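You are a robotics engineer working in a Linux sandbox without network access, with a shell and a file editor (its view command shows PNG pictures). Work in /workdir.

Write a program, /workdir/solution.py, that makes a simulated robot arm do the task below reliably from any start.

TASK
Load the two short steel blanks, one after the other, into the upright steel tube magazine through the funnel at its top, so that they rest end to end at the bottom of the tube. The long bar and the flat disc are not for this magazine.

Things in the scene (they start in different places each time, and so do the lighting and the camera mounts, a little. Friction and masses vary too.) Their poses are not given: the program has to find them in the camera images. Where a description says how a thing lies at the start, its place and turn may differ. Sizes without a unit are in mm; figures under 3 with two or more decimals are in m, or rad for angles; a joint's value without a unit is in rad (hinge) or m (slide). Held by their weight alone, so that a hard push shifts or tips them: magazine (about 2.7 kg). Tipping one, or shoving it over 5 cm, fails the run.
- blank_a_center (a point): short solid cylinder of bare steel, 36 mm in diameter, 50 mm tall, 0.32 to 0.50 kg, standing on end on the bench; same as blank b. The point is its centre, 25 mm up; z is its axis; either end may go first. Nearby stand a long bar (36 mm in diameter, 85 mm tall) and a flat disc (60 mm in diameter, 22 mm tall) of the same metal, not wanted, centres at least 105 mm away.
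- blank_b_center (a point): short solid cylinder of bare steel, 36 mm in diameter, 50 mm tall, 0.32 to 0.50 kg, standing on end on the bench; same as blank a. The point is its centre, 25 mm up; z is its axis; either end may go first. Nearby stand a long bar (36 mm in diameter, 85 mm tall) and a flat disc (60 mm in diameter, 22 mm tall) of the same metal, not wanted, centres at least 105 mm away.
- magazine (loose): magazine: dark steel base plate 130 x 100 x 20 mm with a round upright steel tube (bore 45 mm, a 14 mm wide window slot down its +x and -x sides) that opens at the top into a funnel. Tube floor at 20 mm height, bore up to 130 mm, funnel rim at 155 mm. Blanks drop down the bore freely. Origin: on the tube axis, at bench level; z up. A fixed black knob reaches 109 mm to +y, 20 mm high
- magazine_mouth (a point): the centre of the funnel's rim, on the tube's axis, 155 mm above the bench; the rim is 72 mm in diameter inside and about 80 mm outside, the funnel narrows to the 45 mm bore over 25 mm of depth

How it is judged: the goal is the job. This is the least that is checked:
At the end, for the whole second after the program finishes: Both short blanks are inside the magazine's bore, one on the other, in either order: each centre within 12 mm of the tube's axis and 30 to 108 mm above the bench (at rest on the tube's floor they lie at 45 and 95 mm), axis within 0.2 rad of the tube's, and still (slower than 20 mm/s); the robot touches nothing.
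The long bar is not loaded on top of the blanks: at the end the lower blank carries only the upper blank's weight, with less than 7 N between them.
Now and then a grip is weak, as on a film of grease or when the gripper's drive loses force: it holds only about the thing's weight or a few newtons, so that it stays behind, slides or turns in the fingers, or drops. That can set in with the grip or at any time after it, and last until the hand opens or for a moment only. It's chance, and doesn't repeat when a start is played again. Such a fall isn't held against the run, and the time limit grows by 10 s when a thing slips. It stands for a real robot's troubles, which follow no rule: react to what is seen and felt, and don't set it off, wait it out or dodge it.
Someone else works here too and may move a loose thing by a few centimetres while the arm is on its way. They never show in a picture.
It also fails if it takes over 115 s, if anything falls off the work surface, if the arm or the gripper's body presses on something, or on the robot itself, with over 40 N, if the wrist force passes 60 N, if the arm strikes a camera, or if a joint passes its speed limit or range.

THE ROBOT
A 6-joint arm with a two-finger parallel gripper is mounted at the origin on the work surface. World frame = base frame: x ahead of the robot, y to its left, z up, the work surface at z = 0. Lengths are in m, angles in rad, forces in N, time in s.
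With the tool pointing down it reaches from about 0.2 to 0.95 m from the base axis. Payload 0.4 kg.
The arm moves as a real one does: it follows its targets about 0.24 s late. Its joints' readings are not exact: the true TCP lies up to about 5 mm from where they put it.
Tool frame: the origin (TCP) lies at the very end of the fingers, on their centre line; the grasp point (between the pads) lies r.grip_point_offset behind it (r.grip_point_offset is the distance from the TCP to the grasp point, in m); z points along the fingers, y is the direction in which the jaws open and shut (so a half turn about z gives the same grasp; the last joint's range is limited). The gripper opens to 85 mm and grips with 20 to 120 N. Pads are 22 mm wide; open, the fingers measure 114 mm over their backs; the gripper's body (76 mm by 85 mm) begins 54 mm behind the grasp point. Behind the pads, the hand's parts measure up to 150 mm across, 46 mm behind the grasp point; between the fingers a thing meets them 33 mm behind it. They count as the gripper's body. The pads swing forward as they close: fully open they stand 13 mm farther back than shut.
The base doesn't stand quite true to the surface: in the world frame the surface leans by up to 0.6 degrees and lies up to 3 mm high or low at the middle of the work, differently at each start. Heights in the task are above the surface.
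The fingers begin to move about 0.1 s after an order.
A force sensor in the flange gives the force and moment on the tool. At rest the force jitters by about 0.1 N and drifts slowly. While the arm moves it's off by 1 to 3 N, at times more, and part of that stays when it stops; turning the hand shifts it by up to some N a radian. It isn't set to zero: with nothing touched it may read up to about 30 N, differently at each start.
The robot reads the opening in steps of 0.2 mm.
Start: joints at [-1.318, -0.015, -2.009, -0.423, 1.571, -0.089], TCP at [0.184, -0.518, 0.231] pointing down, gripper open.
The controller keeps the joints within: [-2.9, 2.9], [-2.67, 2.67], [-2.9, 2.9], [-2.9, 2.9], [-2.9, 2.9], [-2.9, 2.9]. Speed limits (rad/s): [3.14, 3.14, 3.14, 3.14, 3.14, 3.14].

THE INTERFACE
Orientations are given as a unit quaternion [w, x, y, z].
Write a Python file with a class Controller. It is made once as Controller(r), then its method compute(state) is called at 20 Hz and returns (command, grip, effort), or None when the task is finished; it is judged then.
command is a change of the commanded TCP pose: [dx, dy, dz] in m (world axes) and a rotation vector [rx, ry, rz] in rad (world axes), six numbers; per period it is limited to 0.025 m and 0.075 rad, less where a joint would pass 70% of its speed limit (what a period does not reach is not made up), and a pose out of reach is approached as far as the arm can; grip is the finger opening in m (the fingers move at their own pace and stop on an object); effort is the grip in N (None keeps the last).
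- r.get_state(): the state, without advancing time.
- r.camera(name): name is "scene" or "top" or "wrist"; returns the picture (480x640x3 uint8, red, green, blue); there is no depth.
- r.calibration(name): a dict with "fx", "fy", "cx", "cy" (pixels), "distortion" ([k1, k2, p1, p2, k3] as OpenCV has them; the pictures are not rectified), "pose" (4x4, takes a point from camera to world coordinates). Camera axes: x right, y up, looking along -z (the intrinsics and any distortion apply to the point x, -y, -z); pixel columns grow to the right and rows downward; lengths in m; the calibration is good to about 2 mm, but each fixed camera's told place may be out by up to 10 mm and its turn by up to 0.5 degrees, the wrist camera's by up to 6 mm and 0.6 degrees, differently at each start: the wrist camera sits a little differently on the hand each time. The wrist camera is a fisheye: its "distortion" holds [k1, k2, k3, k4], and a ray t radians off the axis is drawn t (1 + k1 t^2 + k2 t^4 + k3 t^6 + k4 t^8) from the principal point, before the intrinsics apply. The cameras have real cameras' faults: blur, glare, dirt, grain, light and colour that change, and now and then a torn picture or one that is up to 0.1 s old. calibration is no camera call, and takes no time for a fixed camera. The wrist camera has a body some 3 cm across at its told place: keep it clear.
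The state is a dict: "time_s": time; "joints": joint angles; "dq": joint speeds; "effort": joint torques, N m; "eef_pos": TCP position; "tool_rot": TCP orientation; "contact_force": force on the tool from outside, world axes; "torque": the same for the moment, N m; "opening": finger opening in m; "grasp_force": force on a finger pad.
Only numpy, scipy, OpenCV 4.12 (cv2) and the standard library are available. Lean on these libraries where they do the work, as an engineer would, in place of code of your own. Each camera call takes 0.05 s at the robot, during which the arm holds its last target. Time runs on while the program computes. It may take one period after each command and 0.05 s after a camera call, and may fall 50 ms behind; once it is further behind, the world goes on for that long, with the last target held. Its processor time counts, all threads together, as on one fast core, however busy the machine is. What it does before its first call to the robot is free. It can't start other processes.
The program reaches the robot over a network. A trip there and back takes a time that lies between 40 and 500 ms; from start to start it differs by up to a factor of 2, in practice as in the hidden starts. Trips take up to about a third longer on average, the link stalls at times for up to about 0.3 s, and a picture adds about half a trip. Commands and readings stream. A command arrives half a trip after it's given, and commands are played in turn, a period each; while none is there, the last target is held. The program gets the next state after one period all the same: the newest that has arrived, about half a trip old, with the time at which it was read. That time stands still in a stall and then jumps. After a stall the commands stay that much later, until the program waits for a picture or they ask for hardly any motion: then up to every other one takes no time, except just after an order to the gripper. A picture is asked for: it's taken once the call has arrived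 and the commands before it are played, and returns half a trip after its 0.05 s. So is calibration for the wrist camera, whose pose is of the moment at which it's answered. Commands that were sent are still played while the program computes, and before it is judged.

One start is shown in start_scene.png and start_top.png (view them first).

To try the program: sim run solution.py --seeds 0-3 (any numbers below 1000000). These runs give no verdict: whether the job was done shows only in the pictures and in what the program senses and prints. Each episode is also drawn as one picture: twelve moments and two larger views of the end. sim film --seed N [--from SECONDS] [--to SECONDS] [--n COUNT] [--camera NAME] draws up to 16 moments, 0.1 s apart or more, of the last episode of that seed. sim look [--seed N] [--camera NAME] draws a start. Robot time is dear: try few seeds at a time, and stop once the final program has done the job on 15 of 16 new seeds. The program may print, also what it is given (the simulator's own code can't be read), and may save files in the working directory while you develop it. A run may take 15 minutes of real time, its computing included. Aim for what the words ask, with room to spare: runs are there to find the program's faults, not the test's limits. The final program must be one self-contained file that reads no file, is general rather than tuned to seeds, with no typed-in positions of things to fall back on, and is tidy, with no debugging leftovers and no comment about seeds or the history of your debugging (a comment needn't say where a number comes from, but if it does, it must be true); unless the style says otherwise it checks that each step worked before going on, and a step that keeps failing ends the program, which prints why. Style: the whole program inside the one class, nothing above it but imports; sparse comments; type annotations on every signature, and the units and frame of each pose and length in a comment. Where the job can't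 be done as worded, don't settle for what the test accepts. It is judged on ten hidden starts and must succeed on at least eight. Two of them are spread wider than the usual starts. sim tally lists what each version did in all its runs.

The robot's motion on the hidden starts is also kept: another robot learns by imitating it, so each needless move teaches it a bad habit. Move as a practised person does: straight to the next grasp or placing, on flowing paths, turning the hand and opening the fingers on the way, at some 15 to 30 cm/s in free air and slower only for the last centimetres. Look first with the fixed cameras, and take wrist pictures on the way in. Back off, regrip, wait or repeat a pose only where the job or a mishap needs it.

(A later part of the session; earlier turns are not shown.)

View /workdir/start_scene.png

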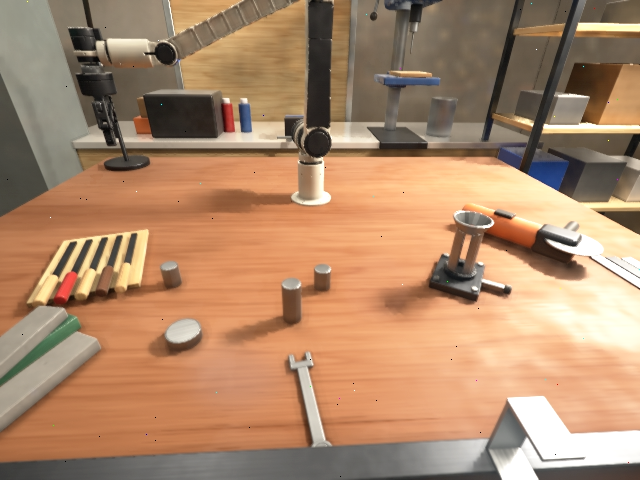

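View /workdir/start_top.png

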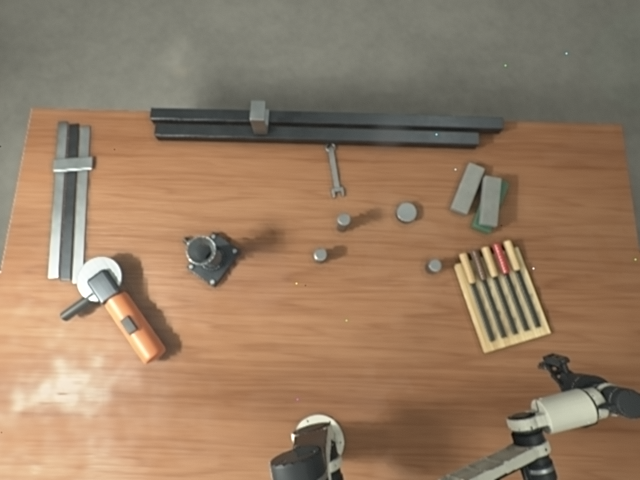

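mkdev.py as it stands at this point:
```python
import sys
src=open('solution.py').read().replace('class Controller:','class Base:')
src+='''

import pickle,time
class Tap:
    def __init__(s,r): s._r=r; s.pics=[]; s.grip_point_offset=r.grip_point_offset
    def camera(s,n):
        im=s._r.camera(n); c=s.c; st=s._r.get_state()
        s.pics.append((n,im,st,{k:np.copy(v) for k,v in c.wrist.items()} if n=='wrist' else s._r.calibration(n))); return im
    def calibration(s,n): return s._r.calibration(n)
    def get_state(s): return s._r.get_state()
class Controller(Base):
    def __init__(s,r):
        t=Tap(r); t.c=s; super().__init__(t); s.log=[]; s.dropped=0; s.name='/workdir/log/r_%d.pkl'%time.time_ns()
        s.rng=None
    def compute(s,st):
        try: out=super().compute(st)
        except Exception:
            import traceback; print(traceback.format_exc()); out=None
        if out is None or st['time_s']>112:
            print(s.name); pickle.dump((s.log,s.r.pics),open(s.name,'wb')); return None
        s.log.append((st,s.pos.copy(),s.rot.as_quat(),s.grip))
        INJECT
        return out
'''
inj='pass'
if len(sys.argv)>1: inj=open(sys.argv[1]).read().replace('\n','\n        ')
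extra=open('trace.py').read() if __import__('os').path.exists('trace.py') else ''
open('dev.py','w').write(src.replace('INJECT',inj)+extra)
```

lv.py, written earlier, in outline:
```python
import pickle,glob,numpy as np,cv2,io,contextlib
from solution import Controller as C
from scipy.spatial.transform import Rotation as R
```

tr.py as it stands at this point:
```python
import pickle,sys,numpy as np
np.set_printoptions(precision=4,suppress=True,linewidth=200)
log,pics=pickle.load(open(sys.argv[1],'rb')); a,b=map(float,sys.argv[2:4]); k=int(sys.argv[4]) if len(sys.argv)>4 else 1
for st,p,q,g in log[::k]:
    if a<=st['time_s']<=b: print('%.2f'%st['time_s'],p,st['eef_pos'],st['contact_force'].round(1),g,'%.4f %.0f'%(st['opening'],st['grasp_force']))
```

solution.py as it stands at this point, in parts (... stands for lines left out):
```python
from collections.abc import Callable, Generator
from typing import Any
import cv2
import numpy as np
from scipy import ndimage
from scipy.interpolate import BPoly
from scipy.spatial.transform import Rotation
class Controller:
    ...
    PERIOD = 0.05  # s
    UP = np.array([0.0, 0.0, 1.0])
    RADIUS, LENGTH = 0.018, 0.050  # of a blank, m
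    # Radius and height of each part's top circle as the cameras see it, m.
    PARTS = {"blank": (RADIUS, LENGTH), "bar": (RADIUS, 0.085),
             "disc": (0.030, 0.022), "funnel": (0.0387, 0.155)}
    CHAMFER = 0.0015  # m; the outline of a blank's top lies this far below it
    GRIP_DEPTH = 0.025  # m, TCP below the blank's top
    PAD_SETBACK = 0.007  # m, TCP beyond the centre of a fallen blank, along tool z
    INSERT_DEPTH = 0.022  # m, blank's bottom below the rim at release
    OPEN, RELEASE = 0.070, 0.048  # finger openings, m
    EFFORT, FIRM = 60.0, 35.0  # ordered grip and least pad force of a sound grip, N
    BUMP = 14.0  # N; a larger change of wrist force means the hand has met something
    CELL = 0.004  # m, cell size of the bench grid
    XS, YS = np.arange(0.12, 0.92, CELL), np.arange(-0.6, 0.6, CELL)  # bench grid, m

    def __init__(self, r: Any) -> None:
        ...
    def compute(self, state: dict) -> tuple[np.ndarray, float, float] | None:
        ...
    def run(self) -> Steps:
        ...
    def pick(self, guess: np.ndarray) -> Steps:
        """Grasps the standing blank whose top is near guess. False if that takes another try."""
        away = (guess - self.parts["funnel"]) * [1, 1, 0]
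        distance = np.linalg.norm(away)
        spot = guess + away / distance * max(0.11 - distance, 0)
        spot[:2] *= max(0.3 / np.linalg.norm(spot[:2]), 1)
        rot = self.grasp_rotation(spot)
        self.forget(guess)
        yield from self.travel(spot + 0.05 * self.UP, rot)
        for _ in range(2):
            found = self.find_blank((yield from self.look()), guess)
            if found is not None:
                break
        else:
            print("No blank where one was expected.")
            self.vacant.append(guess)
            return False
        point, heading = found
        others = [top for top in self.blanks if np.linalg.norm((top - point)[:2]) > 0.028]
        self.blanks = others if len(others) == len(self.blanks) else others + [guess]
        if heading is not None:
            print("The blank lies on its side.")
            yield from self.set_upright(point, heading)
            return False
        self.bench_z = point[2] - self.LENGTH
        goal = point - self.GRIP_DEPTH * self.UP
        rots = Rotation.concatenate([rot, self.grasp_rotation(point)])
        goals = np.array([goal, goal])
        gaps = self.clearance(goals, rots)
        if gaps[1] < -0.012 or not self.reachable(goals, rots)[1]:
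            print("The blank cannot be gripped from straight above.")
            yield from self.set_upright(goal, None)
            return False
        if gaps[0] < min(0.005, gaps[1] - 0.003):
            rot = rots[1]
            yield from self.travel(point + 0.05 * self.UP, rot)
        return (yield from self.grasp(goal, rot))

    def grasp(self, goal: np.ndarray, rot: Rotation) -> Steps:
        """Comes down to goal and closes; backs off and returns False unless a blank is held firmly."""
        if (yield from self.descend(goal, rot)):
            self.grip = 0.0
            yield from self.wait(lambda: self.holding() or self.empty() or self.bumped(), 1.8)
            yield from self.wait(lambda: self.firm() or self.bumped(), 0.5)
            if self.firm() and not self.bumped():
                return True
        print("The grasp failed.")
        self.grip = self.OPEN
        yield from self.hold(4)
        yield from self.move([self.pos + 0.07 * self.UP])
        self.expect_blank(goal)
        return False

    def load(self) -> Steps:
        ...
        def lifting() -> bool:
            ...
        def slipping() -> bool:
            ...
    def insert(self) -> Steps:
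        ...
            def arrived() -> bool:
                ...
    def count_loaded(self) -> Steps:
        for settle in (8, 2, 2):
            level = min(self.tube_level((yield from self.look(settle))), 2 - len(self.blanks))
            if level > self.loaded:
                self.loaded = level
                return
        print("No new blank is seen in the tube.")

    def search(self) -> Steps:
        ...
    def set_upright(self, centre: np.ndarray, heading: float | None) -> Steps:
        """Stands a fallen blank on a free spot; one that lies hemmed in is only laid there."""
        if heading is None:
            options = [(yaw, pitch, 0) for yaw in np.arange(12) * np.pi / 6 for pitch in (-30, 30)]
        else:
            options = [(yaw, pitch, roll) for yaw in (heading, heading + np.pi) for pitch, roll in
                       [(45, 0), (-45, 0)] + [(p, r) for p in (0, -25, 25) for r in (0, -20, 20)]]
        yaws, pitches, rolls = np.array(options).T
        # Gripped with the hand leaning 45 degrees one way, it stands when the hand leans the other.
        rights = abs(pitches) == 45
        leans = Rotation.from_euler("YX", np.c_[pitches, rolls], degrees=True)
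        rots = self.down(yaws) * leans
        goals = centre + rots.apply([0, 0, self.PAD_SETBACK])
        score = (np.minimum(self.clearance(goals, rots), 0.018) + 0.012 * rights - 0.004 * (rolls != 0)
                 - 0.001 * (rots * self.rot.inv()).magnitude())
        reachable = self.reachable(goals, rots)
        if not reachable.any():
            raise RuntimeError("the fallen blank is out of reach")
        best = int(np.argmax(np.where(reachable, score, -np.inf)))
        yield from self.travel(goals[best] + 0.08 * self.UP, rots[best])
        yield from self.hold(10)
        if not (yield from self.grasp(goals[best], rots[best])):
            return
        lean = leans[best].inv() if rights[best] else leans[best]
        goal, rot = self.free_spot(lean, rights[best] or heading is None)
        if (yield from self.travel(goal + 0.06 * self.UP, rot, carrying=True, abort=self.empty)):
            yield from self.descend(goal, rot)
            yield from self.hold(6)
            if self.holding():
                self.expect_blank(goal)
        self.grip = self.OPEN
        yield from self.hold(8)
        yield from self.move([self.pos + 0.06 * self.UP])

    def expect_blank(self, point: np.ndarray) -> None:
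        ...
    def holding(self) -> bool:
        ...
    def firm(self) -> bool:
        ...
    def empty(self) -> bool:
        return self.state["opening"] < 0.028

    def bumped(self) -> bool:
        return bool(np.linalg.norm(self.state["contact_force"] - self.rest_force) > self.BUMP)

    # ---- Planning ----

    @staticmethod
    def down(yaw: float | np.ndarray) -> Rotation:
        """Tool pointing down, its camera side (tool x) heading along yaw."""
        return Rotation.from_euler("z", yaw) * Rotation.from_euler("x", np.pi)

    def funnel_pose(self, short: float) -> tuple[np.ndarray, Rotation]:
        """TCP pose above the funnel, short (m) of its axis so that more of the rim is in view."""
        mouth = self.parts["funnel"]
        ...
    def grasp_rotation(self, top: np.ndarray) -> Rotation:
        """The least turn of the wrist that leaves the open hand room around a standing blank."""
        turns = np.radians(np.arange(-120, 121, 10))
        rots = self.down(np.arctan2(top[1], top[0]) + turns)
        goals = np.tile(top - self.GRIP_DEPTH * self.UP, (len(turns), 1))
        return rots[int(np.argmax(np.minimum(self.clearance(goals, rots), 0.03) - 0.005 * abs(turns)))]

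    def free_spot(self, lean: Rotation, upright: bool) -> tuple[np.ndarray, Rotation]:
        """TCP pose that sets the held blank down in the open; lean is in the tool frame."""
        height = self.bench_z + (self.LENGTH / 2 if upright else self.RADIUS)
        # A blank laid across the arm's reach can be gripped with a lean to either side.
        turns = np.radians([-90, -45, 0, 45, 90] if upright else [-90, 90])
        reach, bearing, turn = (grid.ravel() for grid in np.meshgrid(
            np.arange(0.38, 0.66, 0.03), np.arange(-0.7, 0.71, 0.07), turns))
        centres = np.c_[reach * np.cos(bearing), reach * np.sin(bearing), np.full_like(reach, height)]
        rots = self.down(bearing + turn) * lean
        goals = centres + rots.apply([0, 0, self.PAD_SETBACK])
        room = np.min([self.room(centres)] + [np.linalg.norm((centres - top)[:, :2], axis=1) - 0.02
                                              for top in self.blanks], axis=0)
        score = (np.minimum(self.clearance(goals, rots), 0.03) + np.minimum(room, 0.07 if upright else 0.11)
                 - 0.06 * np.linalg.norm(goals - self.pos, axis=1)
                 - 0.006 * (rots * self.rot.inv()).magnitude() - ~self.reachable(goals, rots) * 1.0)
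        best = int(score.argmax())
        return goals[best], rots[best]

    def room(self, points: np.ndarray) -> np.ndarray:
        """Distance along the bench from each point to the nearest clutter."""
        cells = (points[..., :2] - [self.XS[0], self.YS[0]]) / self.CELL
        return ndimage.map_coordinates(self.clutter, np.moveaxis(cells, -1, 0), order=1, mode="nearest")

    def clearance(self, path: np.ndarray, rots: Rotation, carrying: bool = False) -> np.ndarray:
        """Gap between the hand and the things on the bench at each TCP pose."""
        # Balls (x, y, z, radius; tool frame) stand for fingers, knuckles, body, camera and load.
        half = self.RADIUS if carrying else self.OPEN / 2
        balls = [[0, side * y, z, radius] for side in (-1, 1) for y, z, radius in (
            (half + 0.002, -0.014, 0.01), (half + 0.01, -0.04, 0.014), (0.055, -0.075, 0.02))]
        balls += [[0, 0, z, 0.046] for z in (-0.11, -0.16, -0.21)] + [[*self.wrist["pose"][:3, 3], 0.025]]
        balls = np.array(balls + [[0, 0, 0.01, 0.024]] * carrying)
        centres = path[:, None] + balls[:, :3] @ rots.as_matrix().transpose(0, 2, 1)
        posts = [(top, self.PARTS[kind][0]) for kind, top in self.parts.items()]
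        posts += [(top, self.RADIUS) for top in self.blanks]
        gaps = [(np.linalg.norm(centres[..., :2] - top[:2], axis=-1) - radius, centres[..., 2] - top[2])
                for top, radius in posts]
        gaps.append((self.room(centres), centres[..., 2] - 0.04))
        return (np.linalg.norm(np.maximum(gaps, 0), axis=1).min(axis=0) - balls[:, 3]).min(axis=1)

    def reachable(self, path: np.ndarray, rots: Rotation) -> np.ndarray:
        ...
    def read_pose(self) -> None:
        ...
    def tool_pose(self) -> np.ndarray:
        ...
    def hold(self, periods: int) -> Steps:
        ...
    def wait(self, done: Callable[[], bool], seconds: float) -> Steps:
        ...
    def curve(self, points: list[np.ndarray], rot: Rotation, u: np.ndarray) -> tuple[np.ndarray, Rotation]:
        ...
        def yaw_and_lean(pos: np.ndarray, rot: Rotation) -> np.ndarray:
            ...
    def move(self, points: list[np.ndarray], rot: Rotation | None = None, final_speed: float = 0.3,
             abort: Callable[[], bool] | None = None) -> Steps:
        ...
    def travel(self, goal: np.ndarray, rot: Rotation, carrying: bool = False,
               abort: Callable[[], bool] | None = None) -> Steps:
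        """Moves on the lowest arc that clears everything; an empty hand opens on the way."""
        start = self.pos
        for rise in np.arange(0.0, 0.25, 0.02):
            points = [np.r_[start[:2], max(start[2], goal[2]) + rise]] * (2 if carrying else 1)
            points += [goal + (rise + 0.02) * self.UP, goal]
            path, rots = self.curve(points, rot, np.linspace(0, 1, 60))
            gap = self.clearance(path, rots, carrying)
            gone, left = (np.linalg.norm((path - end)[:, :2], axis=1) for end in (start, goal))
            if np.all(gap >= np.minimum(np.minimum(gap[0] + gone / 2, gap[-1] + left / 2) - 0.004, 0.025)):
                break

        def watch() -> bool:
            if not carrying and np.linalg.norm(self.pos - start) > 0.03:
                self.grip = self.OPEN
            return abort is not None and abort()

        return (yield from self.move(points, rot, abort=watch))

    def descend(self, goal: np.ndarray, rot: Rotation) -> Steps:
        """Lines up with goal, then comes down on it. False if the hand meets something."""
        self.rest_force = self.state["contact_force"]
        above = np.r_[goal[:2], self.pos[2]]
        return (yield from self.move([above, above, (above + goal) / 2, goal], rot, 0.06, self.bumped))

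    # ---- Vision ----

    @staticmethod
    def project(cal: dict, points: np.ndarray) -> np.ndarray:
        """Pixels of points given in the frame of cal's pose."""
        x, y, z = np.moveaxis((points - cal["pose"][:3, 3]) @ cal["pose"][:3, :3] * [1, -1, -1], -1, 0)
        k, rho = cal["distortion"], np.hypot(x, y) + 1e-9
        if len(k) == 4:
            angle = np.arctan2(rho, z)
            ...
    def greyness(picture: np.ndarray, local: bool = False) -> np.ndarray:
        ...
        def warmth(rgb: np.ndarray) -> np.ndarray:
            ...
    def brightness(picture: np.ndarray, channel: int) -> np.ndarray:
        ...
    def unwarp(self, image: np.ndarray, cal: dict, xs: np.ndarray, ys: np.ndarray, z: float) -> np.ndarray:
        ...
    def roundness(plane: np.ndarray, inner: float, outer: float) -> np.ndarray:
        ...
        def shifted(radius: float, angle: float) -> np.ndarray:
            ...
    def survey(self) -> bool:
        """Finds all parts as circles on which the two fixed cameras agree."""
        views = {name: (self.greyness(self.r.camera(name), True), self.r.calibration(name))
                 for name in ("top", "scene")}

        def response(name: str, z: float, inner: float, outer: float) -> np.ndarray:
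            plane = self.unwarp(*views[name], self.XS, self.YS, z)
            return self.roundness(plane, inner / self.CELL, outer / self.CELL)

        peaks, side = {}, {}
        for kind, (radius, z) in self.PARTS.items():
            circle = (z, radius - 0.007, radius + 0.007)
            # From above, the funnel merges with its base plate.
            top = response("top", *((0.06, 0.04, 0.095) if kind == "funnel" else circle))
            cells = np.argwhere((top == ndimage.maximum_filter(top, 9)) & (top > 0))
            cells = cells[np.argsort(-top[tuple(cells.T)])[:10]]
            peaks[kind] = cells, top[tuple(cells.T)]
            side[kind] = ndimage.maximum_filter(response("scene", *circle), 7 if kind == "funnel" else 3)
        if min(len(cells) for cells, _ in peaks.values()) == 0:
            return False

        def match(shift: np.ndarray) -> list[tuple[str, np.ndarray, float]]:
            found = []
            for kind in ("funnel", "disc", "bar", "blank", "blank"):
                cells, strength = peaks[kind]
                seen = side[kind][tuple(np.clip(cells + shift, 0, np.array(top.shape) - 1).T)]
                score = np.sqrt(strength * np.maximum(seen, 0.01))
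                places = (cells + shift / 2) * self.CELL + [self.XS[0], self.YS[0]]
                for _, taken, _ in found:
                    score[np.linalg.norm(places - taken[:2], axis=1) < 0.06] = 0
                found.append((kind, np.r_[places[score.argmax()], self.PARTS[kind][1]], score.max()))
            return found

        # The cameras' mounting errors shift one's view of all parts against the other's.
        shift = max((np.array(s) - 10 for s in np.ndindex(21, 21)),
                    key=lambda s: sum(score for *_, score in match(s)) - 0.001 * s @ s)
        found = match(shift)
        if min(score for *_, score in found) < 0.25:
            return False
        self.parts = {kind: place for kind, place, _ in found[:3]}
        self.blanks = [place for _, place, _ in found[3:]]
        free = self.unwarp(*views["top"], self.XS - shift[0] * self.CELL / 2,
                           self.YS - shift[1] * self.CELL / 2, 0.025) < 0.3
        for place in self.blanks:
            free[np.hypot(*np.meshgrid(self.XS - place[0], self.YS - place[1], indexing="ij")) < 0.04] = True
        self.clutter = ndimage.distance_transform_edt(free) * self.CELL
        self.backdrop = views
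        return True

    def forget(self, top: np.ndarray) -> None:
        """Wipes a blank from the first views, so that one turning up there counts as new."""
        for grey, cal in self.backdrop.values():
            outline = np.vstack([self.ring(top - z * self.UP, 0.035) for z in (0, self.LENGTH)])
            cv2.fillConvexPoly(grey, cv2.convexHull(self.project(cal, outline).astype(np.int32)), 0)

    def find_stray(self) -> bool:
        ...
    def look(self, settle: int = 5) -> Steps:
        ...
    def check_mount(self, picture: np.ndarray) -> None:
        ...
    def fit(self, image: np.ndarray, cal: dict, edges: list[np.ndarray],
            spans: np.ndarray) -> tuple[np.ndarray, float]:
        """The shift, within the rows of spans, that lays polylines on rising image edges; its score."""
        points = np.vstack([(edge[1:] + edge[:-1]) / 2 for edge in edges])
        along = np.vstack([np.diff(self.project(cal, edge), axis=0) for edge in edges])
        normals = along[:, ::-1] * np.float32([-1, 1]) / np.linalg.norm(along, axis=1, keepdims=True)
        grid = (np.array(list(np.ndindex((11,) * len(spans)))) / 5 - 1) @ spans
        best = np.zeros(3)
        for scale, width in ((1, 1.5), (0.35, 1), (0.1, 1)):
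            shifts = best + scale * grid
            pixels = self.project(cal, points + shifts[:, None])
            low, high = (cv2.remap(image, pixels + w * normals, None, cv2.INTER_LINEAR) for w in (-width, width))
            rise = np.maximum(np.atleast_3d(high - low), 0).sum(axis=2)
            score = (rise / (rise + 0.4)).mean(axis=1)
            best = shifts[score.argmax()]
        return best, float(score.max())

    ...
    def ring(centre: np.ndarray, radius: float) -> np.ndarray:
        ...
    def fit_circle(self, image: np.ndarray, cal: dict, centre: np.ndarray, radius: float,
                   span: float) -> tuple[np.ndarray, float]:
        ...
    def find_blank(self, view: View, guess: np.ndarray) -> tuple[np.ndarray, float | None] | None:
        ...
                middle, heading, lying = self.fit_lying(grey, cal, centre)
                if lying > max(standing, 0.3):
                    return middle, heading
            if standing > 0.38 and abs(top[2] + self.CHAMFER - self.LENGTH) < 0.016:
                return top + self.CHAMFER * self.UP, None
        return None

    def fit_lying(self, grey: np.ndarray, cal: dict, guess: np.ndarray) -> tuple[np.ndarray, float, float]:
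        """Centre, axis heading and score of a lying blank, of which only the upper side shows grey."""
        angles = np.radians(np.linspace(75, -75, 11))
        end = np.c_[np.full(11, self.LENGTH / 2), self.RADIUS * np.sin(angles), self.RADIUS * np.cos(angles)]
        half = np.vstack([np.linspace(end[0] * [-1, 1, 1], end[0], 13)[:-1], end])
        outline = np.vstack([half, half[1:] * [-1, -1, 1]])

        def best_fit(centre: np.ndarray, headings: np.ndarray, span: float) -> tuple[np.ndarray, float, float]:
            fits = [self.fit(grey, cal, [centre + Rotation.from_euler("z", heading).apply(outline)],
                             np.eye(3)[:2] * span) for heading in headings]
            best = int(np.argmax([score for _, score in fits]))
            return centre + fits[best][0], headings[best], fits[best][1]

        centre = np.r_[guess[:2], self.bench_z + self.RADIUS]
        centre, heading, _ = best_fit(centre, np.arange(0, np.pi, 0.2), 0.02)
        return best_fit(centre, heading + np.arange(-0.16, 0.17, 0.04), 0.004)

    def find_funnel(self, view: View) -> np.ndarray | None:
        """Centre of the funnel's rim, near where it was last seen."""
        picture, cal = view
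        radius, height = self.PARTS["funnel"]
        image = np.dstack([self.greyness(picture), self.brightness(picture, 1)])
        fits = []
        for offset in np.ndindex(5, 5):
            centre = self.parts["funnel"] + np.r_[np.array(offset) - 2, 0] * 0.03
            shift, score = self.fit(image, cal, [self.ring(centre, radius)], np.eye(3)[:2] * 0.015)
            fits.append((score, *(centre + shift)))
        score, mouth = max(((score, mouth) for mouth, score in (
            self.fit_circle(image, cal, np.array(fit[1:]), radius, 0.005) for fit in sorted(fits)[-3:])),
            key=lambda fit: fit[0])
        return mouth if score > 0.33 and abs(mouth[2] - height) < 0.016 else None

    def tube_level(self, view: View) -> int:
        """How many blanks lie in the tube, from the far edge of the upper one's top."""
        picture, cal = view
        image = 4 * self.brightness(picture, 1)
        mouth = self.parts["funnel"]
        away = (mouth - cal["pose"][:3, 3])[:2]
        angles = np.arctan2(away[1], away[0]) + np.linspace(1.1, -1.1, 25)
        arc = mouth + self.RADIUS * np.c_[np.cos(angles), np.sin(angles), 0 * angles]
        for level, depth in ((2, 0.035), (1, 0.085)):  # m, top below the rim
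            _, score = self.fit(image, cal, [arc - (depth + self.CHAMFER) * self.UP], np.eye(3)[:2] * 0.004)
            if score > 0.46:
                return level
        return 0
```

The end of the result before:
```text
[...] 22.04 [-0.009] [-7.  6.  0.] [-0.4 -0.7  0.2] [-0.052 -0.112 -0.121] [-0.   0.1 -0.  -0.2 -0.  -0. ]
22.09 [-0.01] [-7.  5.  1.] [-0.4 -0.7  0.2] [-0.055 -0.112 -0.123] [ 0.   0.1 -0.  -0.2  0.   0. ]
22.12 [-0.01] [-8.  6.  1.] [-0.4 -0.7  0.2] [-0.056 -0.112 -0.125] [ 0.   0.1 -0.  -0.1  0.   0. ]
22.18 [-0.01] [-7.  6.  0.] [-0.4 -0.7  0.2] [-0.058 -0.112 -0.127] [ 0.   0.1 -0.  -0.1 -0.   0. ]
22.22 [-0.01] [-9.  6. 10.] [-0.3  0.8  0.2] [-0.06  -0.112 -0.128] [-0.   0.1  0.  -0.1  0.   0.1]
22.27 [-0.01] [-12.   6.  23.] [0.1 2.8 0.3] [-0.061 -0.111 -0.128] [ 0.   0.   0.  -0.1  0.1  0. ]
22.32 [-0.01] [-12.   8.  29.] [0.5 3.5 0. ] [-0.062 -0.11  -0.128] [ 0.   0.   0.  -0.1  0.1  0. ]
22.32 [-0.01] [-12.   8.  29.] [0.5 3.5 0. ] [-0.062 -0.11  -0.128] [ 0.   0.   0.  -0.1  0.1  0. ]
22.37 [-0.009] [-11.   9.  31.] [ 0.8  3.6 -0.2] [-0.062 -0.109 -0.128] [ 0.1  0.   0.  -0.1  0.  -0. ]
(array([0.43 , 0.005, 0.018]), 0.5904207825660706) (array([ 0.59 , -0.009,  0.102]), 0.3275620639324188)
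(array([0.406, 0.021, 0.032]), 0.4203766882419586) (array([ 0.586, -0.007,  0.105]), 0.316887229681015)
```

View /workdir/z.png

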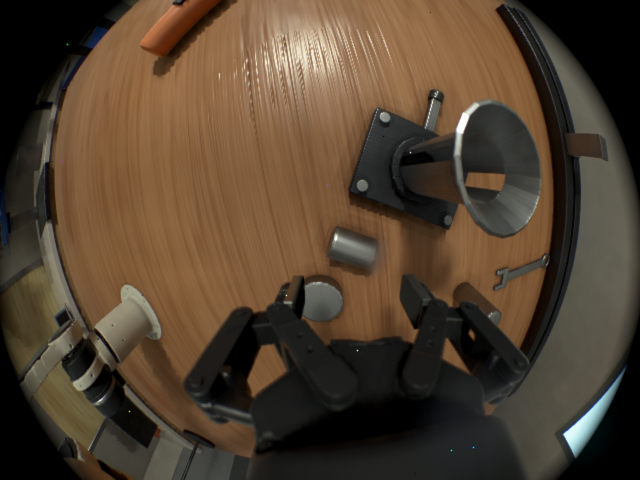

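```bash
cd /workdir; mkdir -p log/c; mv log/r_* log/c; python3 - <<'E'
s=open('solution.py').read()
def rep(a,b):
    global s
    assert s.count(a)==1,a
    s=s.replace(a,b)
rep("OPEN, RELEASE = 0.070, 0.048","OPEN, RELEASE = 0.062, 0.048")
rep('''            found = self.find_blank((yield from self.look()), guess)
''','''            view = yield from self.look()
            found = self.find_blank(view, guess)
''')
rep('''        if heading is not None:
            print("The blank lies on its side.")
''','''        self.update_neighbours(view)
        if heading is not None:
            print("The blank lies on its side.")
''')
rep("gaps = self.clearance(goals, rots)\n","gaps = self.gaps(goals, rots).min(axis=1)\n")
rep('''            yield from self.wait(lambda: self.holding() or self.empty() or self.bumped(), 1.8)
            yield from self.wait(lambda: self.firm() or self.bumped(), 0.5)
            if self.firm() and not self.bumped():
''','''            yield from self.wait(lambda: self.state["opening"] < 0.041 or self.bumped(), 1.8)
            if self.state["opening"] < 0.041:
                yield from self.wait(lambda: self.firm() or self.empty(), 0.6)
            if self.firm():
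''')
rep('''        score = (np.minimum(self.clearance(goals, rots), 0.018) + 0.012 * rights - 0.004 * (rolls != 0)
                 - 0.001 * (rots * self.rot.inv()).magnitude())
''','''        cost = (self.crowding(goals, rots, 0.018) + 0.006 * ~rights + 0.004 * (rolls != 0)
                + 0.001 * (rots * self.rot.inv()).magnitude())
''')
rep("int(np.argmax(np.where(reachable, score, -np.inf)))","int(np.argmin(np.where(reachable, cost, np.inf)))")
rep("rots[int(np.argmax(np.minimum(self.clearance(goals, rots), 0.03) - 0.005 * abs(turns)))]","rots[int(np.argmin(self.crowding(goals, rots, 0.025) + 0.008 * abs(turns)))]")
rep('''        score = (np.minimum(self.clearance(goals, rots), 0.03) + np.minimum(room, 0.07 if upright else 0.11)
                 - 0.06 * np.linalg.norm(goals - self.pos, axis=1)
                 - 0.006 * (rots * self.rot.inv()).magnitude() - ~self.reachable(goals, rots) * 1.0)
        best = int(score.argmax())
''','''        cost = (self.crowding(goals, rots, 0.035) - np.minimum(room, 0.07 if upright else 0.11)
                + 0.06 * np.linalg.norm(goals - self.pos, axis=1) + 0.006 * (rots * self.rot.inv()).magnitude())
        best = int(np.argmin(np.where(self.reachable(goals, rots), cost, np.inf)))
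''')
rep('''    def clearance(self, path: np.ndarray, rots: Rotation, carrying: bool = False) -> np.ndarray:
        """Gap between the hand and the things on the bench at each TCP pose."""
''','''    def crowding(self, path: np.ndarray, rots: Rotation, margin: float) -> np.ndarray:
        """By how much in all the hand's parts lack their margin (m) at each TCP pose."""
        return np.maximum(margin - self.gaps(path, rots), 0).sum(axis=1)

    def gaps(self, path: np.ndarray, rots: Rotation, carrying: bool = False) -> np.ndarray:
        """Gaps to the things on the bench, indexed [TCP pose, part of the hand]."""
''')
rep("return (np.linalg.norm(np.maximum(gaps, 0), axis=1).min(axis=0) - balls[:, 3]).min(axis=1)","return np.linalg.norm(np.maximum(gaps, 0), axis=1).min(axis=0) - balls[:, 3]")
rep("gap = self.clearance(path, rots, carrying)","gap = self.gaps(path, rots, carrying)")
rep("gone, left = (np.linalg.norm((path - end)[:, :2], axis=1) for end in (start, goal))","gone, left = (np.linalg.norm((path - end)[:, :2], axis=1, keepdims=True) for end in (start, goal))")
rep("height = self.bench_z + (self.LENGTH / 2 if upright else self.RADIUS)","height = self.bench_z + 0.002 + (self.LENGTH / 2 if upright else self.RADIUS)")
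rep('''        for place in self.blanks:
            free[np.hypot(*np.meshgrid(self.XS - place[0], self.YS - place[1], indexing="ij")) < 0.04] = True
''','''        for kind, place, _ in found[1:]:
            distance = np.hypot(*np.meshgrid(self.XS - place[0], self.YS - place[1], indexing="ij"))
            free[distance < self.PARTS[kind][0] + 0.02] = True
''')
rep('''    def fit_lying(''','''    def update_neighbours(self, view: View) -> None:
        """Refines the places of the disc and the bar where the wrist camera has them in plain view."""
        grey = self.greyness(view[0])
        for kind in ("disc", "bar"):
            outline = [self.ring(self.parts[kind], self.PARTS[kind][0])]
            shift, score = self.fit(grey, view[1], outline, np.eye(3)[:2] * 0.015)
            if score > 0.5:
                self.parts[kind] = self.parts[kind] + shift

    def fit_lying(''')
rep("score > 0.46","score > 0.42")
rep("score > 0.33 and","score > 0.38 and")
rep("for settle in (8, 2, 2):","for settle in (10, 2):")
open('solution.py','w').write(s)
E
cat > inj2.py <<'E'
if s.rng is None and s.parts:
    s.rng=np.random.default_rng(int(s.parts['funnel'][0]*1e4+s.parts['bar'][1]*1e5+1e6)); s.done=set()
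    for b in s.blanks[:1]+s.blanks[1:]: pass
if s.parts and s.grip==0 and s.loaded not in s.done:
    s.done.add(s.loaded); a=s.rng.uniform(0,6.28); d=.035*np.r_[np.cos(a),np.sin(a),0]; print('funnel off',d); s.parts['funnel']=s.parts['funnel']+d
    for b in s.blanks: b+=.035*np.r_[np.cos(3*a),np.sin(3*a),0]
E
python3 mkdev.py inj2.py; sim run dev.py --seeds 24-29 | grep -v drawn
```

```text
seed 24: ran (51.66 s, 0.5 s of it while the program computed)
  peaks (forces smoothed over 0.04 s; joint_speed as a share of its limit): {'wrist_N': 7.97, 'joint_speed': 0.4}; upsets: ['blank_a was moved 35 mm at 3.7 s']
  printed:
      4.9 find_blank ([ 0.525 -0.047  0.047], None) [0.61] 
      4.9 grasp ([ 0.525 -0.047  0.022], [ -4.   0. 180.])
    funnel off [ 0.025 -0.025  0.   ]
      9.8 find_funnel [0.465 0.252 0.158] [0.45 0.45 0.45] 
      12.3 tube_level 1 [0.25 0.43] 
      15.2 find_blank ([ 0.612 -0.093  0.046], None) [0.6] 
      15.2 grasp ([ 0.612 -0.093  0.021], [ -9.   0. 180.])
    funnel off [0.035 0.    0.   ]
      20.2 find_funnel [0.436 0.197 0.162] [0.4  0.31 0.41] 
      23.1 tube_level 0 [0.13 0.12] 
      23.6 tube_level 0 [0.15 0.08] 
    No new blank is seen in the tube.
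      24.3 find_stray True [] ([0.425 0.116 0.046])
      27.7 find_blank ([0.433 0.102 0.014], 1.52) [0.3  0.28 0.27] 
    The blank lies on its side.
      29.9 grasp ([0.433 0.107 0.009], [-93.  45. 180.])
      31.8 free_spot ([0.433 0.096 0.018], [ 57. -45. 180.])  
      41.5 find_blank ([0.429 0.089 0.048], None) [0.61] 
      41.5 grasp ([0.429 0.089 0.023], [-49.   0. 180.])
      46.2 find_funnel [0.465 0.252 0.158] [0.42 0.42 0.53] 
      49.1 tube_level 2 [0.65] 
    Both blanks are in the magazine.
    /workdir/log/r_1799218537302074812.pkl
seed 25: ran (24.45 s, 0.5 s of it while the program computed)
  peaks (forces smoothed over 0.04 s; joint_speed as a share of its limit): {'wrist_N': 6.98, 'joint_speed': 0.27}
  printed:
      3.8 find_blank ([ 0.391 -0.281  0.048], None) [0.55] 
      3.8 grasp ([ 0.391 -0.281  0.023], [-35.   0. 180.])
    funnel off [ 0.026 -0.024  0.   ]
      8.8 find_funnel [0.506 0.124 0.153] [0.32 0.44 0.44] 
      11.3 tube_level 1 [0.14 0.69] 
      13.5 find_blank ([ 0.477 -0.024  0.048], None) [0.54] 
      13.5 grasp ([ 0.477 -0.024  0.023], [ -7.   0. 180.])
    funnel off [0.019 0.03  0.   ]
      18.0 find_funnel None [0.29 0.29 0.34] 
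      19.6 find_funnel [0.504 0.121 0.152] [0.31 0.31 0.48] 
      22.0 tube_level 2 [0.73] 
    Both blanks are in the magazine.
    /workdir/log/r_1799218537275214699.pkl
seed 26: ran (29.27 s, 0.31 s of it while the program computed)
  peaks (forces smoothed over 0.04 s; joint_speed as a share of its limit): {'wrist_N': 8.46, 'joint_speed': 0.28}
  printed:
      5.0 find_blank ([ 0.396 -0.19   0.046], None) [0.53] 
      5.0 grasp ([ 0.396 -0.19   0.021], [-25.  -0. 180.])
    funnel off [0.014 0.032 0.   ]
      10.7 find_funnel [0.573 0.27  0.152] [0.28 0.28 0.38] 
      13.7 tube_level 1 [0.15 0.48] 
      17.4 find_blank ([ 0.585 -0.309  0.044], None) [0.56] 
      17.4 grasp ([ 0.585 -0.309  0.019], [-29.   0. 180.])
    funnel off [0.017 0.03  0.   ]
      23.7 find_funnel [0.573 0.271 0.157] [0.28 0.39 0.38] 
      26.7 tube_level 2 [0.67] 
    Both blanks are in the magazine.
    /workdir/log/r_1799218538052122782.pkl
seed 27: ran (25.92 s, 0.45 s of it while the program computed)
  peaks (forces smoothed over 0.04 s; joint_speed as a share of its limit): {'wrist_N': 6.08, 'joint_speed': 0.23}; upsets: ['blank_a was moved 32 mm at 3.2 s']
  printed:
      4.5 find_blank ([ 0.535 -0.293  0.049], None) [0.61] 
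      4.5 grasp ([ 0.535 -0.293  0.024], [-28.   0. 180.])
    funnel off [0.016 0.031 0.   ]
      10.3 find_funnel [0.51  0.203 0.159] [0.32 0.41 0.41] 
      12.9 tube_level 1 [0.22 0.47] 
      15.7 find_blank ([ 0.531 -0.127  0.048], None) [0.6] 
      15.7 grasp ([ 0.531 -0.127  0.023], [-44.   0. 180.])
    funnel off [-0.011 -0.033  0.   ]
      20.7 find_funnel [0.509 0.201 0.157] [0.32 0.57 0.57] 
      23.4 tube_level 2 [0.59] 
    Both blanks are in the magazine.
    /workdir/log/r_1799218537393326342.pkl
seed 28: ran (28.44 s, 0.49 s of it while the program computed)
  peaks (forces smoothed over 0.04 s; joint_speed as a share of its limit): {'wrist_N': 6.32, 'joint_speed': 0.24}
  printed:
      4.4 find_blank ([ 0.518 -0.214  0.049], None) [0.56] 
      4.4 grasp ([ 0.518 -0.214  0.024], [-21.   0. 180.])
    funnel off [0.035 0.005 0.   ]
    The grip slipped.
      11.2 find_funnel None [0.28 0.25 0.36] 
      12.9 find_funnel [0.574 0.358 0.157] [0.48 0.48 0.48] 
      15.3 tube_level 1 [0.14 0.66] 
      18.2 find_blank ([ 0.509 -0.077  0.049], None) [0.5] 
      18.2 grasp ([ 0.509 -0.077  0.024], [ -5.   0. 180.])
    funnel off [ 0.003 -0.035  0.   ]
      23.5 find_funnel [0.575 0.36  0.157] [0.26 0.46 0.46] 
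      26.0 tube_level 2 [0.47] 
    Both blanks are in the magazine.
    /workdir/log/r_1799218612174713078.pkl
seed 29: ran (34.88 s, 0.5 s of it while the program computed)
  peaks (forces smoothed over 0.04 s; joint_speed as a share of its limit): {'wrist_N': 6.88, 'joint_speed': 0.29}
  printed:
      5.5 find_blank ([ 0.604 -0.336  0.051], None) [0.6] 
      5.5 grasp ([ 0.604 -0.336  0.026], [-28.   0. 180.])
    funnel off [ 0.019 -0.03   0.   ]
    The grip slipped.
      12.1 find_blank ([ 0.602 -0.331  0.05 ], None) [0.6] 
      12.1 grasp ([ 0.602 -0.331  0.025], [-29.   0. 180.])
      18.3 find_funnel [0.387 0.249 0.153] [0.56 0.56 0.56] 
      21.3 tube_level 1 [0.27 0.56] 
      24.0 find_blank ([0.445 0.037 0.048], None) [0.6] 
      24.0 grasp ([0.445 0.037 0.023], [  4.   0. 180.])
    funnel off [-0.032 -0.014  0.   ]
      29.1 find_funnel [0.387 0.249 0.154] [0.33 0.56 0.56] 
      32.2 tube_level 2 [0.66] 
    Both blanks are in the magazine.
    /workdir/log/r_1799218615895941839.pkl
6 run
```

```bash
cd /workdir; mkdir -p log/d; mv log/r_* log/d; cat > fset.py <<'E'
from lv import *
S=[]
for f in sorted(glob.glob('log/[cd]/r_*')):
    V=views(f); hov=[v for v in V if v[2]['eef_pos'][2]>.2 and .028<v[2]['opening']<.04]
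    rel=[v for v in V if v[2]['eef_pos'][2]<.175 and v[2]['eef_pos'][2]>.145][-1][2]['eef_pos']-[0,0,.003]
    for v in hov: S.append((v,rel))
pickle.dump(S,open('fset.pkl','wb'))
ims=[]
for (im,cal,st),m in S:
    im=im.copy()
    for q in c.project(cal,c.ring(m,.0387))[::2]: cv2.circle(im,np.int32(q),0,(0,255,0))
    ims.append(cv2.resize(im[150:370,230:450,::-1],(300,300)))
while len(ims)%6: ims.append(ims[0]*0)
cv2.imwrite('z.png',np.vstack([np.hstack(ims[i:i+6]) for i in range(0,len(ims),6)]))
E
python3 fset.py; python3 tr.py log/d/r_1799218612174713078.pkl 6 8.5 2;  python3 tr.py log/d/r_1799218615895941839.pkl 7.3 11 2
```

View /workdir/z.png

```text
6.03 [ 0.5185 -0.2138  0.0242] [ 0.5186 -0.2142  0.0271] [-7.3  4.9 13.1] 0.0 0.0621 0
6.15 [ 0.5185 -0.2138  0.0242] [ 0.5187 -0.2139  0.0253] [-6.5  4.8 12.7] 0.0 0.0561 0
6.24 [ 0.5185 -0.2138  0.0242] [ 0.5189 -0.2136  0.0247] [-6.9  4.8 12.8] 0.0 0.0425 0
6.35 [ 0.5185 -0.2138  0.0242] [ 0.5191 -0.2143  0.0249] [-6.8  4.8 16.1] 0.0 0.0340 62
6.42 [ 0.5185 -0.2138  0.0261] [ 0.5191 -0.2143  0.0249] [-6.7  5.  15.5] 0.0 0.0340 62
6.52 [ 0.5185 -0.2138  0.033 ] [ 0.5191 -0.2143  0.0249] [-7.2  5.1 16.9] 0.0 0.0340 62
6.66 [ 0.5185 -0.2138  0.0476] [ 0.5191 -0.2143  0.0249] [-7.7  5.4 18.1] 0.0 0.0340 62
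6.73 [ 0.5186 -0.2132  0.07  ] [ 0.5192 -0.2143  0.0249] [-7.4  5.3 18. ] 0.0 0.0340 62
6.85 [ 0.5189 -0.2106  0.0971] [ 0.5191 -0.2143  0.0249] [-7.5  5.4 18.2] 0.0 0.0340 62
6.93 [ 0.5197 -0.2036  0.1246] [ 0.5185 -0.214   0.0249] [-5.7  4.3 13.5] 0.0 0.0340 61
7.06 [ 0.5214 -0.1895  0.1487] [ 0.5159 -0.2124  0.0286] [-5.9  4.8  7.8] 0.0 0.0340 61
7.15 [ 0.5239 -0.1684  0.1673] [ 0.5152 -0.2115  0.0384] [-6.9  5.2  8.2] 0.0 0.0340 61
7.22 [ 0.527  -0.143   0.1806] [ 0.5149 -0.211   0.05  ] [-6.5  5.   7.8] 0.0 0.0340 61
7.35 [ 0.5303 -0.1156  0.1901] [ 0.5159 -0.2094  0.0768] [-7.7  5.7  9. ] 0.0 0.0340 61
7.41 [ 0.5337 -0.0875  0.1971] [ 0.5167 -0.207   0.0911] [-7.3  4.1  7.8] 0.0 0.0340 61
7.52 [ 0.5337 -0.0875  0.1971] [ 0.5185 -0.1981  0.1177] [-7.7  4.8  9.2] 0.0 0.0338 64
7.63 [ 0.5337 -0.0875  0.1971] [ 0.521  -0.1813  0.1426] [-7.7  4.1  9.2] 0.0 0.0338 64
7.76 [ 0.5337 -0.0875  0.1971] [ 0.5241 -0.1559  0.1631] [-6.5  3.7  9.8] 0.0 0.0338 64
7.84 [ 0.5337 -0.0875  0.1971] [ 0.5265 -0.1358  0.1735] [-6.7  5.1  9.2] 0.0 0.0338 64
7.96 [ 0.5337 -0.0875  0.1971] [ 0.5304 -0.1062  0.1838] [-6.  11.  10.2] 0.0 0.0338 65
8.02 [ 0.5337 -0.0875  0.1971] [ 0.5308 -0.099   0.1868] [-7.7  4.8  9.4] 0.0 0.0338 65
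8.12 [ 0.5337 -0.0875  0.1971] [ 0.5319 -0.0918  0.1909] [-7.6  5.6  9.1] 0.0 0.0338 65
8.25 [ 0.5337 -0.0875  0.1971] [ 0.533  -0.0885  0.1942] [-7.4  5.6  9.3] 0.0 0.0338 65
8.35 [ 0.5337 -0.0875  0.1984] [ 0.5333 -0.0879  0.1954] [-7.6  6.2  8.5] 0.0 0.0338 65
8.42 [ 0.5338 -0.0863  0.2021] [ 0.5335 -0.0877  0.1958] [-7.3  5.7  8.7] 0.0 0.0338 65
7.32 [ 0.6044 -0.3363  0.026 ] [ 0.6058 -0.3341  0.0316] [-9.8  8.5 -1.5] 0.0 0.0621 0
7.41 [ 0.6044 -0.3363  0.026 ] [ 0.6057 -0.3341  0.0288] [-9.6  8.9 -1.4] 0.0 0.0621 0
7.53 [ 0.6044 -0.3363  0.026 ] [ 0.6058 -0.3342  0.027 ] [-9.7  8.4 -1.2] 0.0 0.0501 0
7.62 [ 0.6044 -0.3363  0.026 ] [ 0.6056 -0.3346  0.0265] [-12.6   4.8  -0.3] 0.0 0.0364 1
7.72 [ 0.6044 -0.3363  0.0265] [ 0.6062 -0.3347  0.027 ] [-10.5   8.3   1.4] 0.0 0.0340 62
7.80 [ 0.6044 -0.3363  0.0305] [ 0.6062 -0.3347  0.027 ] [-10.3   8.3   1.1] 0.0 0.0340 62
7.92 [ 0.6044 -0.3363  0.0411] [ 0.6062 -0.3347  0.027 ] [-10.4   8.4   1.9] 0.0 0.0340 62
8.03 [ 0.6043 -0.3361  0.0597] [ 0.6062 -0.3347  0.0269] [-11.    8.4   3.1] 0.0 0.0340 62
8.12 [ 0.6038 -0.3348  0.085 ] [ 0.6063 -0.3348  0.0269] [-10.9   8.5   3.7] 0.0 0.0340 63
8.22 [ 0.6022 -0.3305  0.1129] [ 0.6062 -0.3347  0.0268] [-10.4   8.6   2.8] 0.0 0.0344 52
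8.30 [ 0.5983 -0.3205  0.1388] [ 0.6062 -0.3347  0.0268] [-10.5   8.4   2.7] 0.0 0.0344 52
8.43 [ 0.5918 -0.3035  0.1599] [ 0.606  -0.3345  0.0265] [-9.3  7.8  3.1] 0.0 0.0344 52
8.47 [ 0.5831 -0.2811  0.1755] [ 0.6053 -0.3341  0.0265] [-8.5  7.9 -0.8] 0.0 0.0344 52
8.57 [ 0.5734 -0.2559  0.1865] [ 0.6029 -0.3323  0.0283] [-10.    9.9  -6.8] 0.0 0.0344 49
8.71 [ 0.5734 -0.2559  0.1865] [ 0.6022 -0.3315  0.0455] [-9.   9.4 -5.4] 0.0 0.0342 21
8.79 [ 0.5734 -0.2559  0.1865] [ 0.6027 -0.332   0.0636] [-9.1  7.  -2.5] 0.0 0.0230 0
8.88 [ 0.5734 -0.2559  0.1865] [ 0.6025 -0.3304  0.0839] [-9.6  7.8 -1.8] 0.0 0.0096 0
8.88 [ 0.5734 -0.2559  0.1865] [ 0.6025 -0.3304  0.0839] [-9.6  7.8 -1.8] 0.0 0.0096 0
9.11 [ 0.5734 -0.2559  0.1865] [ 0.5973 -0.3112  0.1418] [-10.7   8.1  -2.6] 0.0 0.0000 0
9.20 [ 0.5734 -0.2559  0.1865] [ 0.5914 -0.2951  0.1593] [-10.5   8.5  -2.4] 0.0 0.0000 0
9.28 [ 0.5734 -0.2559  0.1865] [ 0.5865 -0.2803  0.1706] [-11.    8.5  -1.1] 0.0 0.0000 0
9.43 [ 0.5734 -0.2559  0.1865] [ 0.5804 -0.2607  0.1818] [-11.9   8.   -1.7] 0.0 0.0000 0
9.44 [ 0.5734 -0.2559  0.1865] [ 0.5799 -0.2597  0.1823] [-11.4   8.   -1.6] 0.0 0.0000 0
9.54 [ 0.5734 -0.2559  0.1865] [ 0.5774 -0.2558  0.1842] [-11.6   8.6  -2.5] 0.062 0.0000 0
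9.63 [ 0.5734 -0.2559  0.1865] [ 0.5761 -0.2546  0.185 ] [-10.9   7.9  -2.1] 0.062 0.0000 0
9.78 [ 0.5734 -0.2559  0.1865] [ 0.5749 -0.2546  0.1857] [-10.9   9.   -2. ] 0.062 0.0000 0
9.93 [ 0.5734 -0.2559  0.1865] [ 0.5735 -0.2566  0.186 ] [-11.5   7.3  -1.8] 0.062 0.0000 0
9.99 [ 0.5736 -0.2562  0.1862] [ 0.5741 -0.2555  0.1861] [-11.4   8.7  -1.8] 0.062 0.0000 0
10.12 [ 0.5747 -0.2591  0.1839] [ 0.5742 -0.255   0.1862] [-11.1   8.4  -1.9] 0.062 0.0000 0
10.18 [ 0.5782 -0.2682  0.1761] [ 0.5742 -0.2549  0.1862] [-11.1   8.5  -1.8] 0.062 0.0000 0
10.28 [ 0.5839 -0.283   0.1632] [ 0.5745 -0.2543  0.1863] [-11.5   8.2  -1.8] 0.062 0.0071 0
10.37 [ 0.5908 -0.3009  0.1466] [ 0.5746 -0.254   0.1863] [-11.5   8.3  -1.6] 0.062 0.0195 0
10.51 [ 0.597  -0.3171  0.1303] [ 0.5747 -0.2538  0.1863] [-11.3   8.1  -1.3] 0.062 0.0407 0
10.62 [ 0.6013 -0.3284  0.117 ] [ 0.5748 -0.2537  0.1863] [-11.1   7.8  -1.5] 0.062 0.0581 0
10.73 [ 0.6037 -0.3344  0.1076] [ 0.5748 -0.2537  0.1863] [-11.3   8.1  -1.3] 0.062 0.0621 0
10.82 [ 0.6043 -0.3362  0.1027] [ 0.5749 -0.2538  0.1858] [-11.4   8.2  -0.7] 0.062 0.0621 0
10.92 [ 0.6044 -0.3363  0.1011] [ 0.5768 -0.2555  0.181 ] [-11.3   8.8  -1.8] 0.062 0.0621 0
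```

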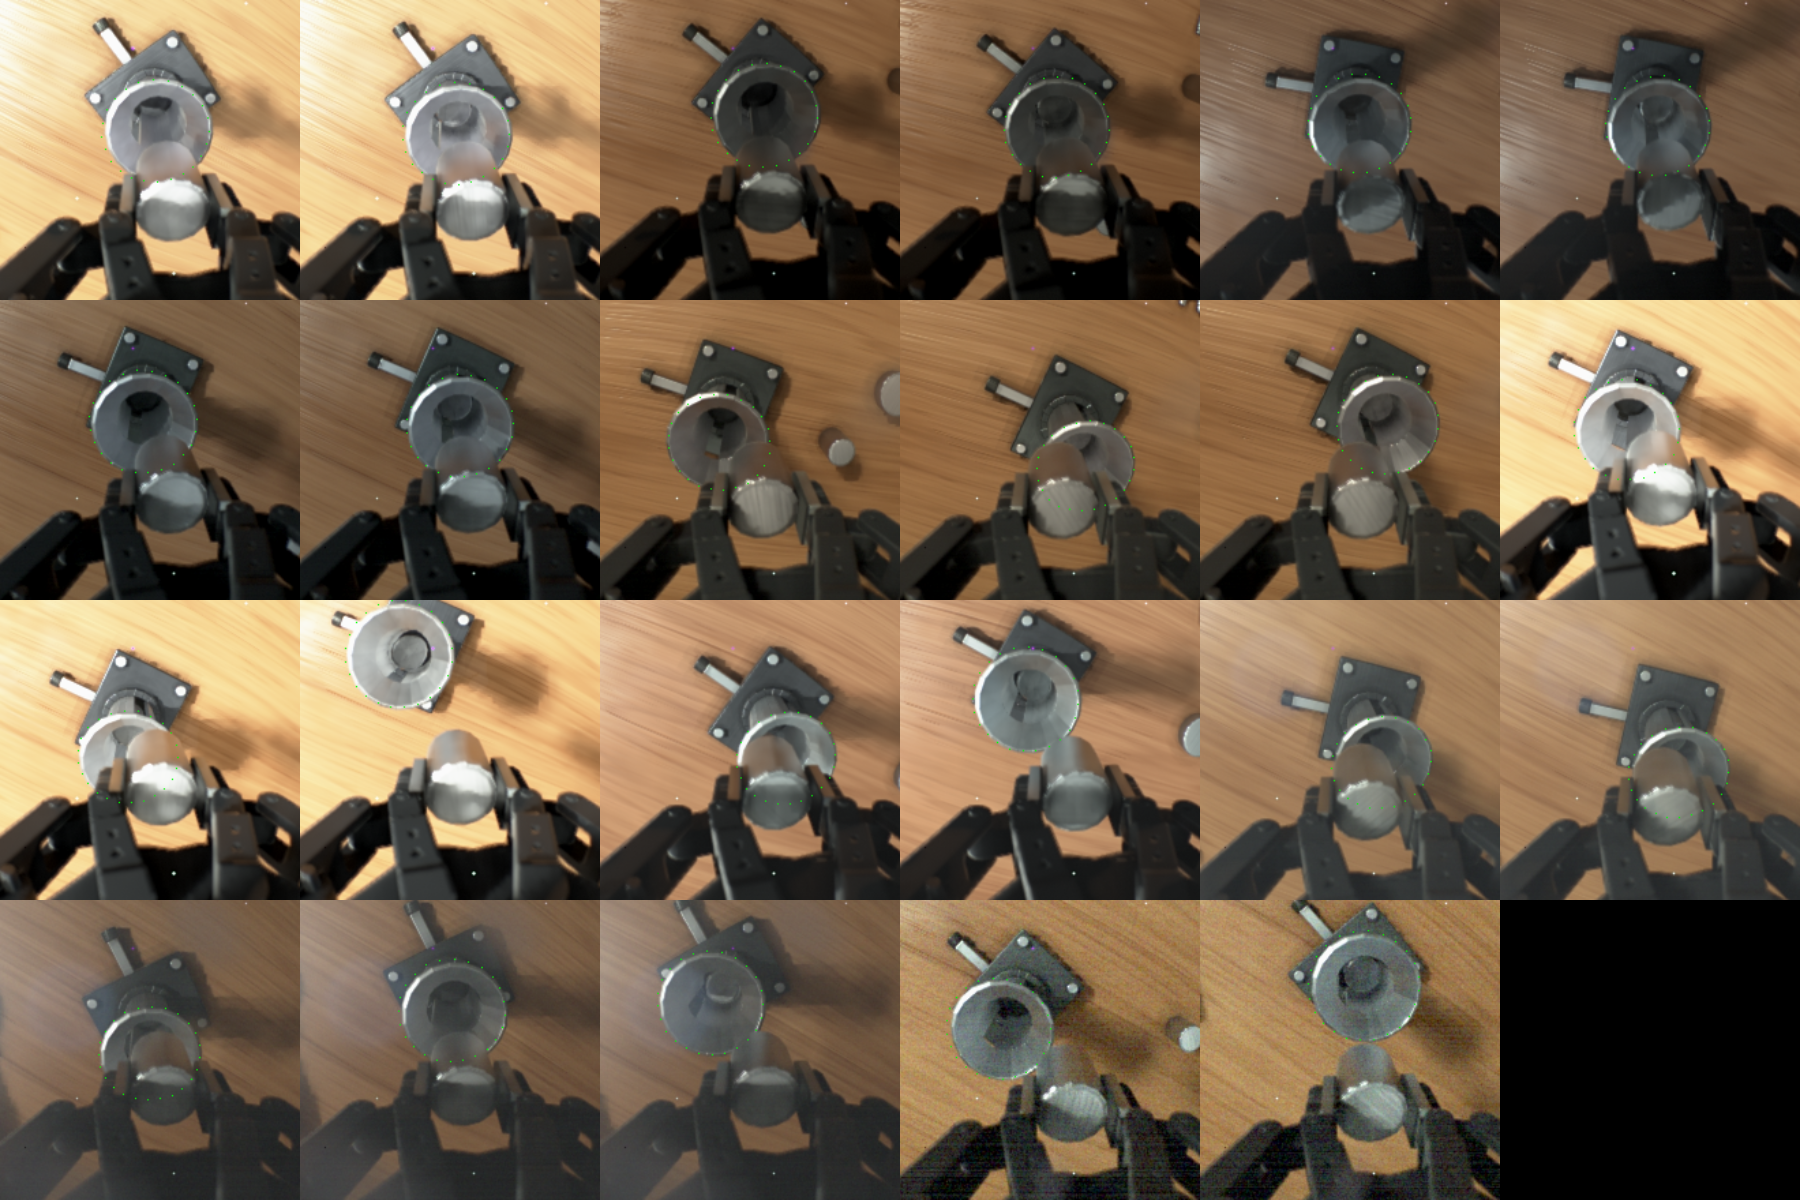

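```bash
cd /workdir; python3 - <<'E'
s=open('solution.py').read()
def rep(a,b):
    global s
    assert s.count(a)==1,a
    s=s.replace(a,b)
rep('''        """The shift, within the rows of spans, that lays polylines on rising image edges; its score."""
''','''        """The shift, within the rows of spans, that lays polylines on rising image edges; its score.

        Pixels that are NaN count as hidden.
        """
''')
rep('''            score = (rise / (rise + 0.4)).mean(axis=1)
''','''            seen = np.maximum(np.isfinite(rise).sum(axis=1), 0.55 * len(points))
            score = np.nansum(rise / (rise + 0.4), axis=1) / seen
''')
a=s.index("        fits = []\n        for offset in np.ndindex(5, 5)"); b=s.index("    def tube_level")
s=s[:a]+'''        # The held blank, the pads and the rest of the hand, tool frame.
        blank = np.vstack([self.ring(z * self.UP, 0.02) for z in (-0.025, 0.027)])
        pads = np.array(np.meshgrid([-0.013, 0.013], [-0.034, 0.034], [-0.05, 0.0])).reshape(3, -1).T
        hand = np.array(np.meshgrid([-0.1, 0.016], np.linspace(-0.1, 0.1, 5), -0.035)).reshape(3, -1).T
        for points in (blank, pads, hand):
            cv2.fillConvexPoly(image, self.hull(self.wrist, points), (np.nan, np.nan))
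        rough = []
        for offset in np.ndindex(5, 5):
            centre = self.parts["funnel"] + np.r_[np.array(offset) - 2, 0] * 0.03
            shift, score = self.fit(image, cal, [self.ring(centre, radius)], np.eye(3)[:2] * 0.015)
            rough.append((score, *(centre + shift)))
        fine = [self.fit_circle(image, cal, np.array(centre), radius, 0.005) for _, *centre in sorted(rough)[-4:]]
        mouth, score = max(fine, key=lambda fit: fit[1])
        return mouth if score > 0.44 and abs(mouth[2] - height) < 0.016 else None

'''+s[b:]
rep("cv2.fillConvexPoly(grey, cv2.convexHull(self.project(cal, outline).astype(np.int32)), 0)","cv2.fillConvexPoly(grey, self.hull(cal, outline), 0)")
rep('''    @staticmethod
    def greyness''','''    def hull(self, cal: dict, points: np.ndarray) -> np.ndarray:
        return cv2.convexHull(self.project(cal, points).astype(np.int32))

    @staticmethod
    def greyness''')
open('solution.py','w').write(s)
E
cat > ftest.py <<'E'
from lv import *
import time
S=pickle.load(open('fset.pkl','rb')); F=C.fit; rng=np.random.default_rng(0)
for (im,cal,st),m in S:
    c.pos=st['eef_pos'];c.rot=R.from_quat(st['tool_rot'],scalar_first=True); c.wrist=dict(cal,pose=np.linalg.inv(c.tool_pose())@cal['pose'])
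    c.parts={'funnel':c.pos-c.rot.apply([-.01,0,-.058])}; rec=[]
    def G(s,image,cal,e,sp):
        o=F(s,image,cal,e,sp); rec.append((o[1],np.linalg.norm((e[0][:-1].mean(0)+o[0]-m)[:2]))); return o
    C.fit=G; t=time.process_time(); o=c.find_funnel((im,cal)); t=time.process_time()-t; C.fit=F
    print(None if o is None else (o-m)*1000,'true %.2f false %.2f'%(max([s for s,d in rec if d<.006]+[0]),max(s for s,d in rec if d>.012)),'%.2f'%t)
E
python3 ftest.py
```

```text
[ 2.1  -0.81 -0.92] true 0.57 false 0.28 0.42
[-0.24 -1.22 -0.23] true 0.58 false 0.27 0.39
[ 1.08 -0.91  0.25] true 0.56 false 0.23 0.36
[-0.53 -0.27 -0.23] true 0.57 false 0.27 0.29
[-2.46 -0.95 -0.8 ] true 0.60 false 0.24 0.30
[-1.3  -1.    0.08] true 0.59 false 0.23 0.29
[-1.11 -0.91 -1.12] true 0.66 false 0.25 0.38
[-1.04 -0.26 -0.91] true 0.64 false 0.26 0.32
[2.33 2.13 1.29] true 0.60 false 0.22 0.28
[ 0.66  1.17 -0.06] true 0.47 false 0.27 0.29
[-0.75  0.37 -0.76] true 0.57 false 0.24 0.30
[-0.96 -0.85 -0.52] true 0.63 false 0.25 0.29
None true 0.36 false 0.31 0.26
[-0.99 -0.67 -1.21] true 0.53 false 0.21 0.27
[1.65 3.76 8.54] true 0.46 false 0.28 0.25
[-0.61 -0.99 -1.25] true 0.62 false 0.20 0.26
[ 0.62 -1.56 -7.05] true 0.52 false 0.29 0.26
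None true 0.39 false 0.25 0.26
[-2.03 -0.91 -6.87] true 0.46 false 0.25 0.26
[-1.32 -2.07 -1.38] true 0.55 false 0.27 0.27
[-0.52 -0.95 -0.88] true 0.49 false 0.18 0.25
[ 0.14 -2.43 -1.92] true 0.60 false 0.21 0.26
[ 0.17 -1.68 -0.31] true 0.57 false 0.21 0.29
```

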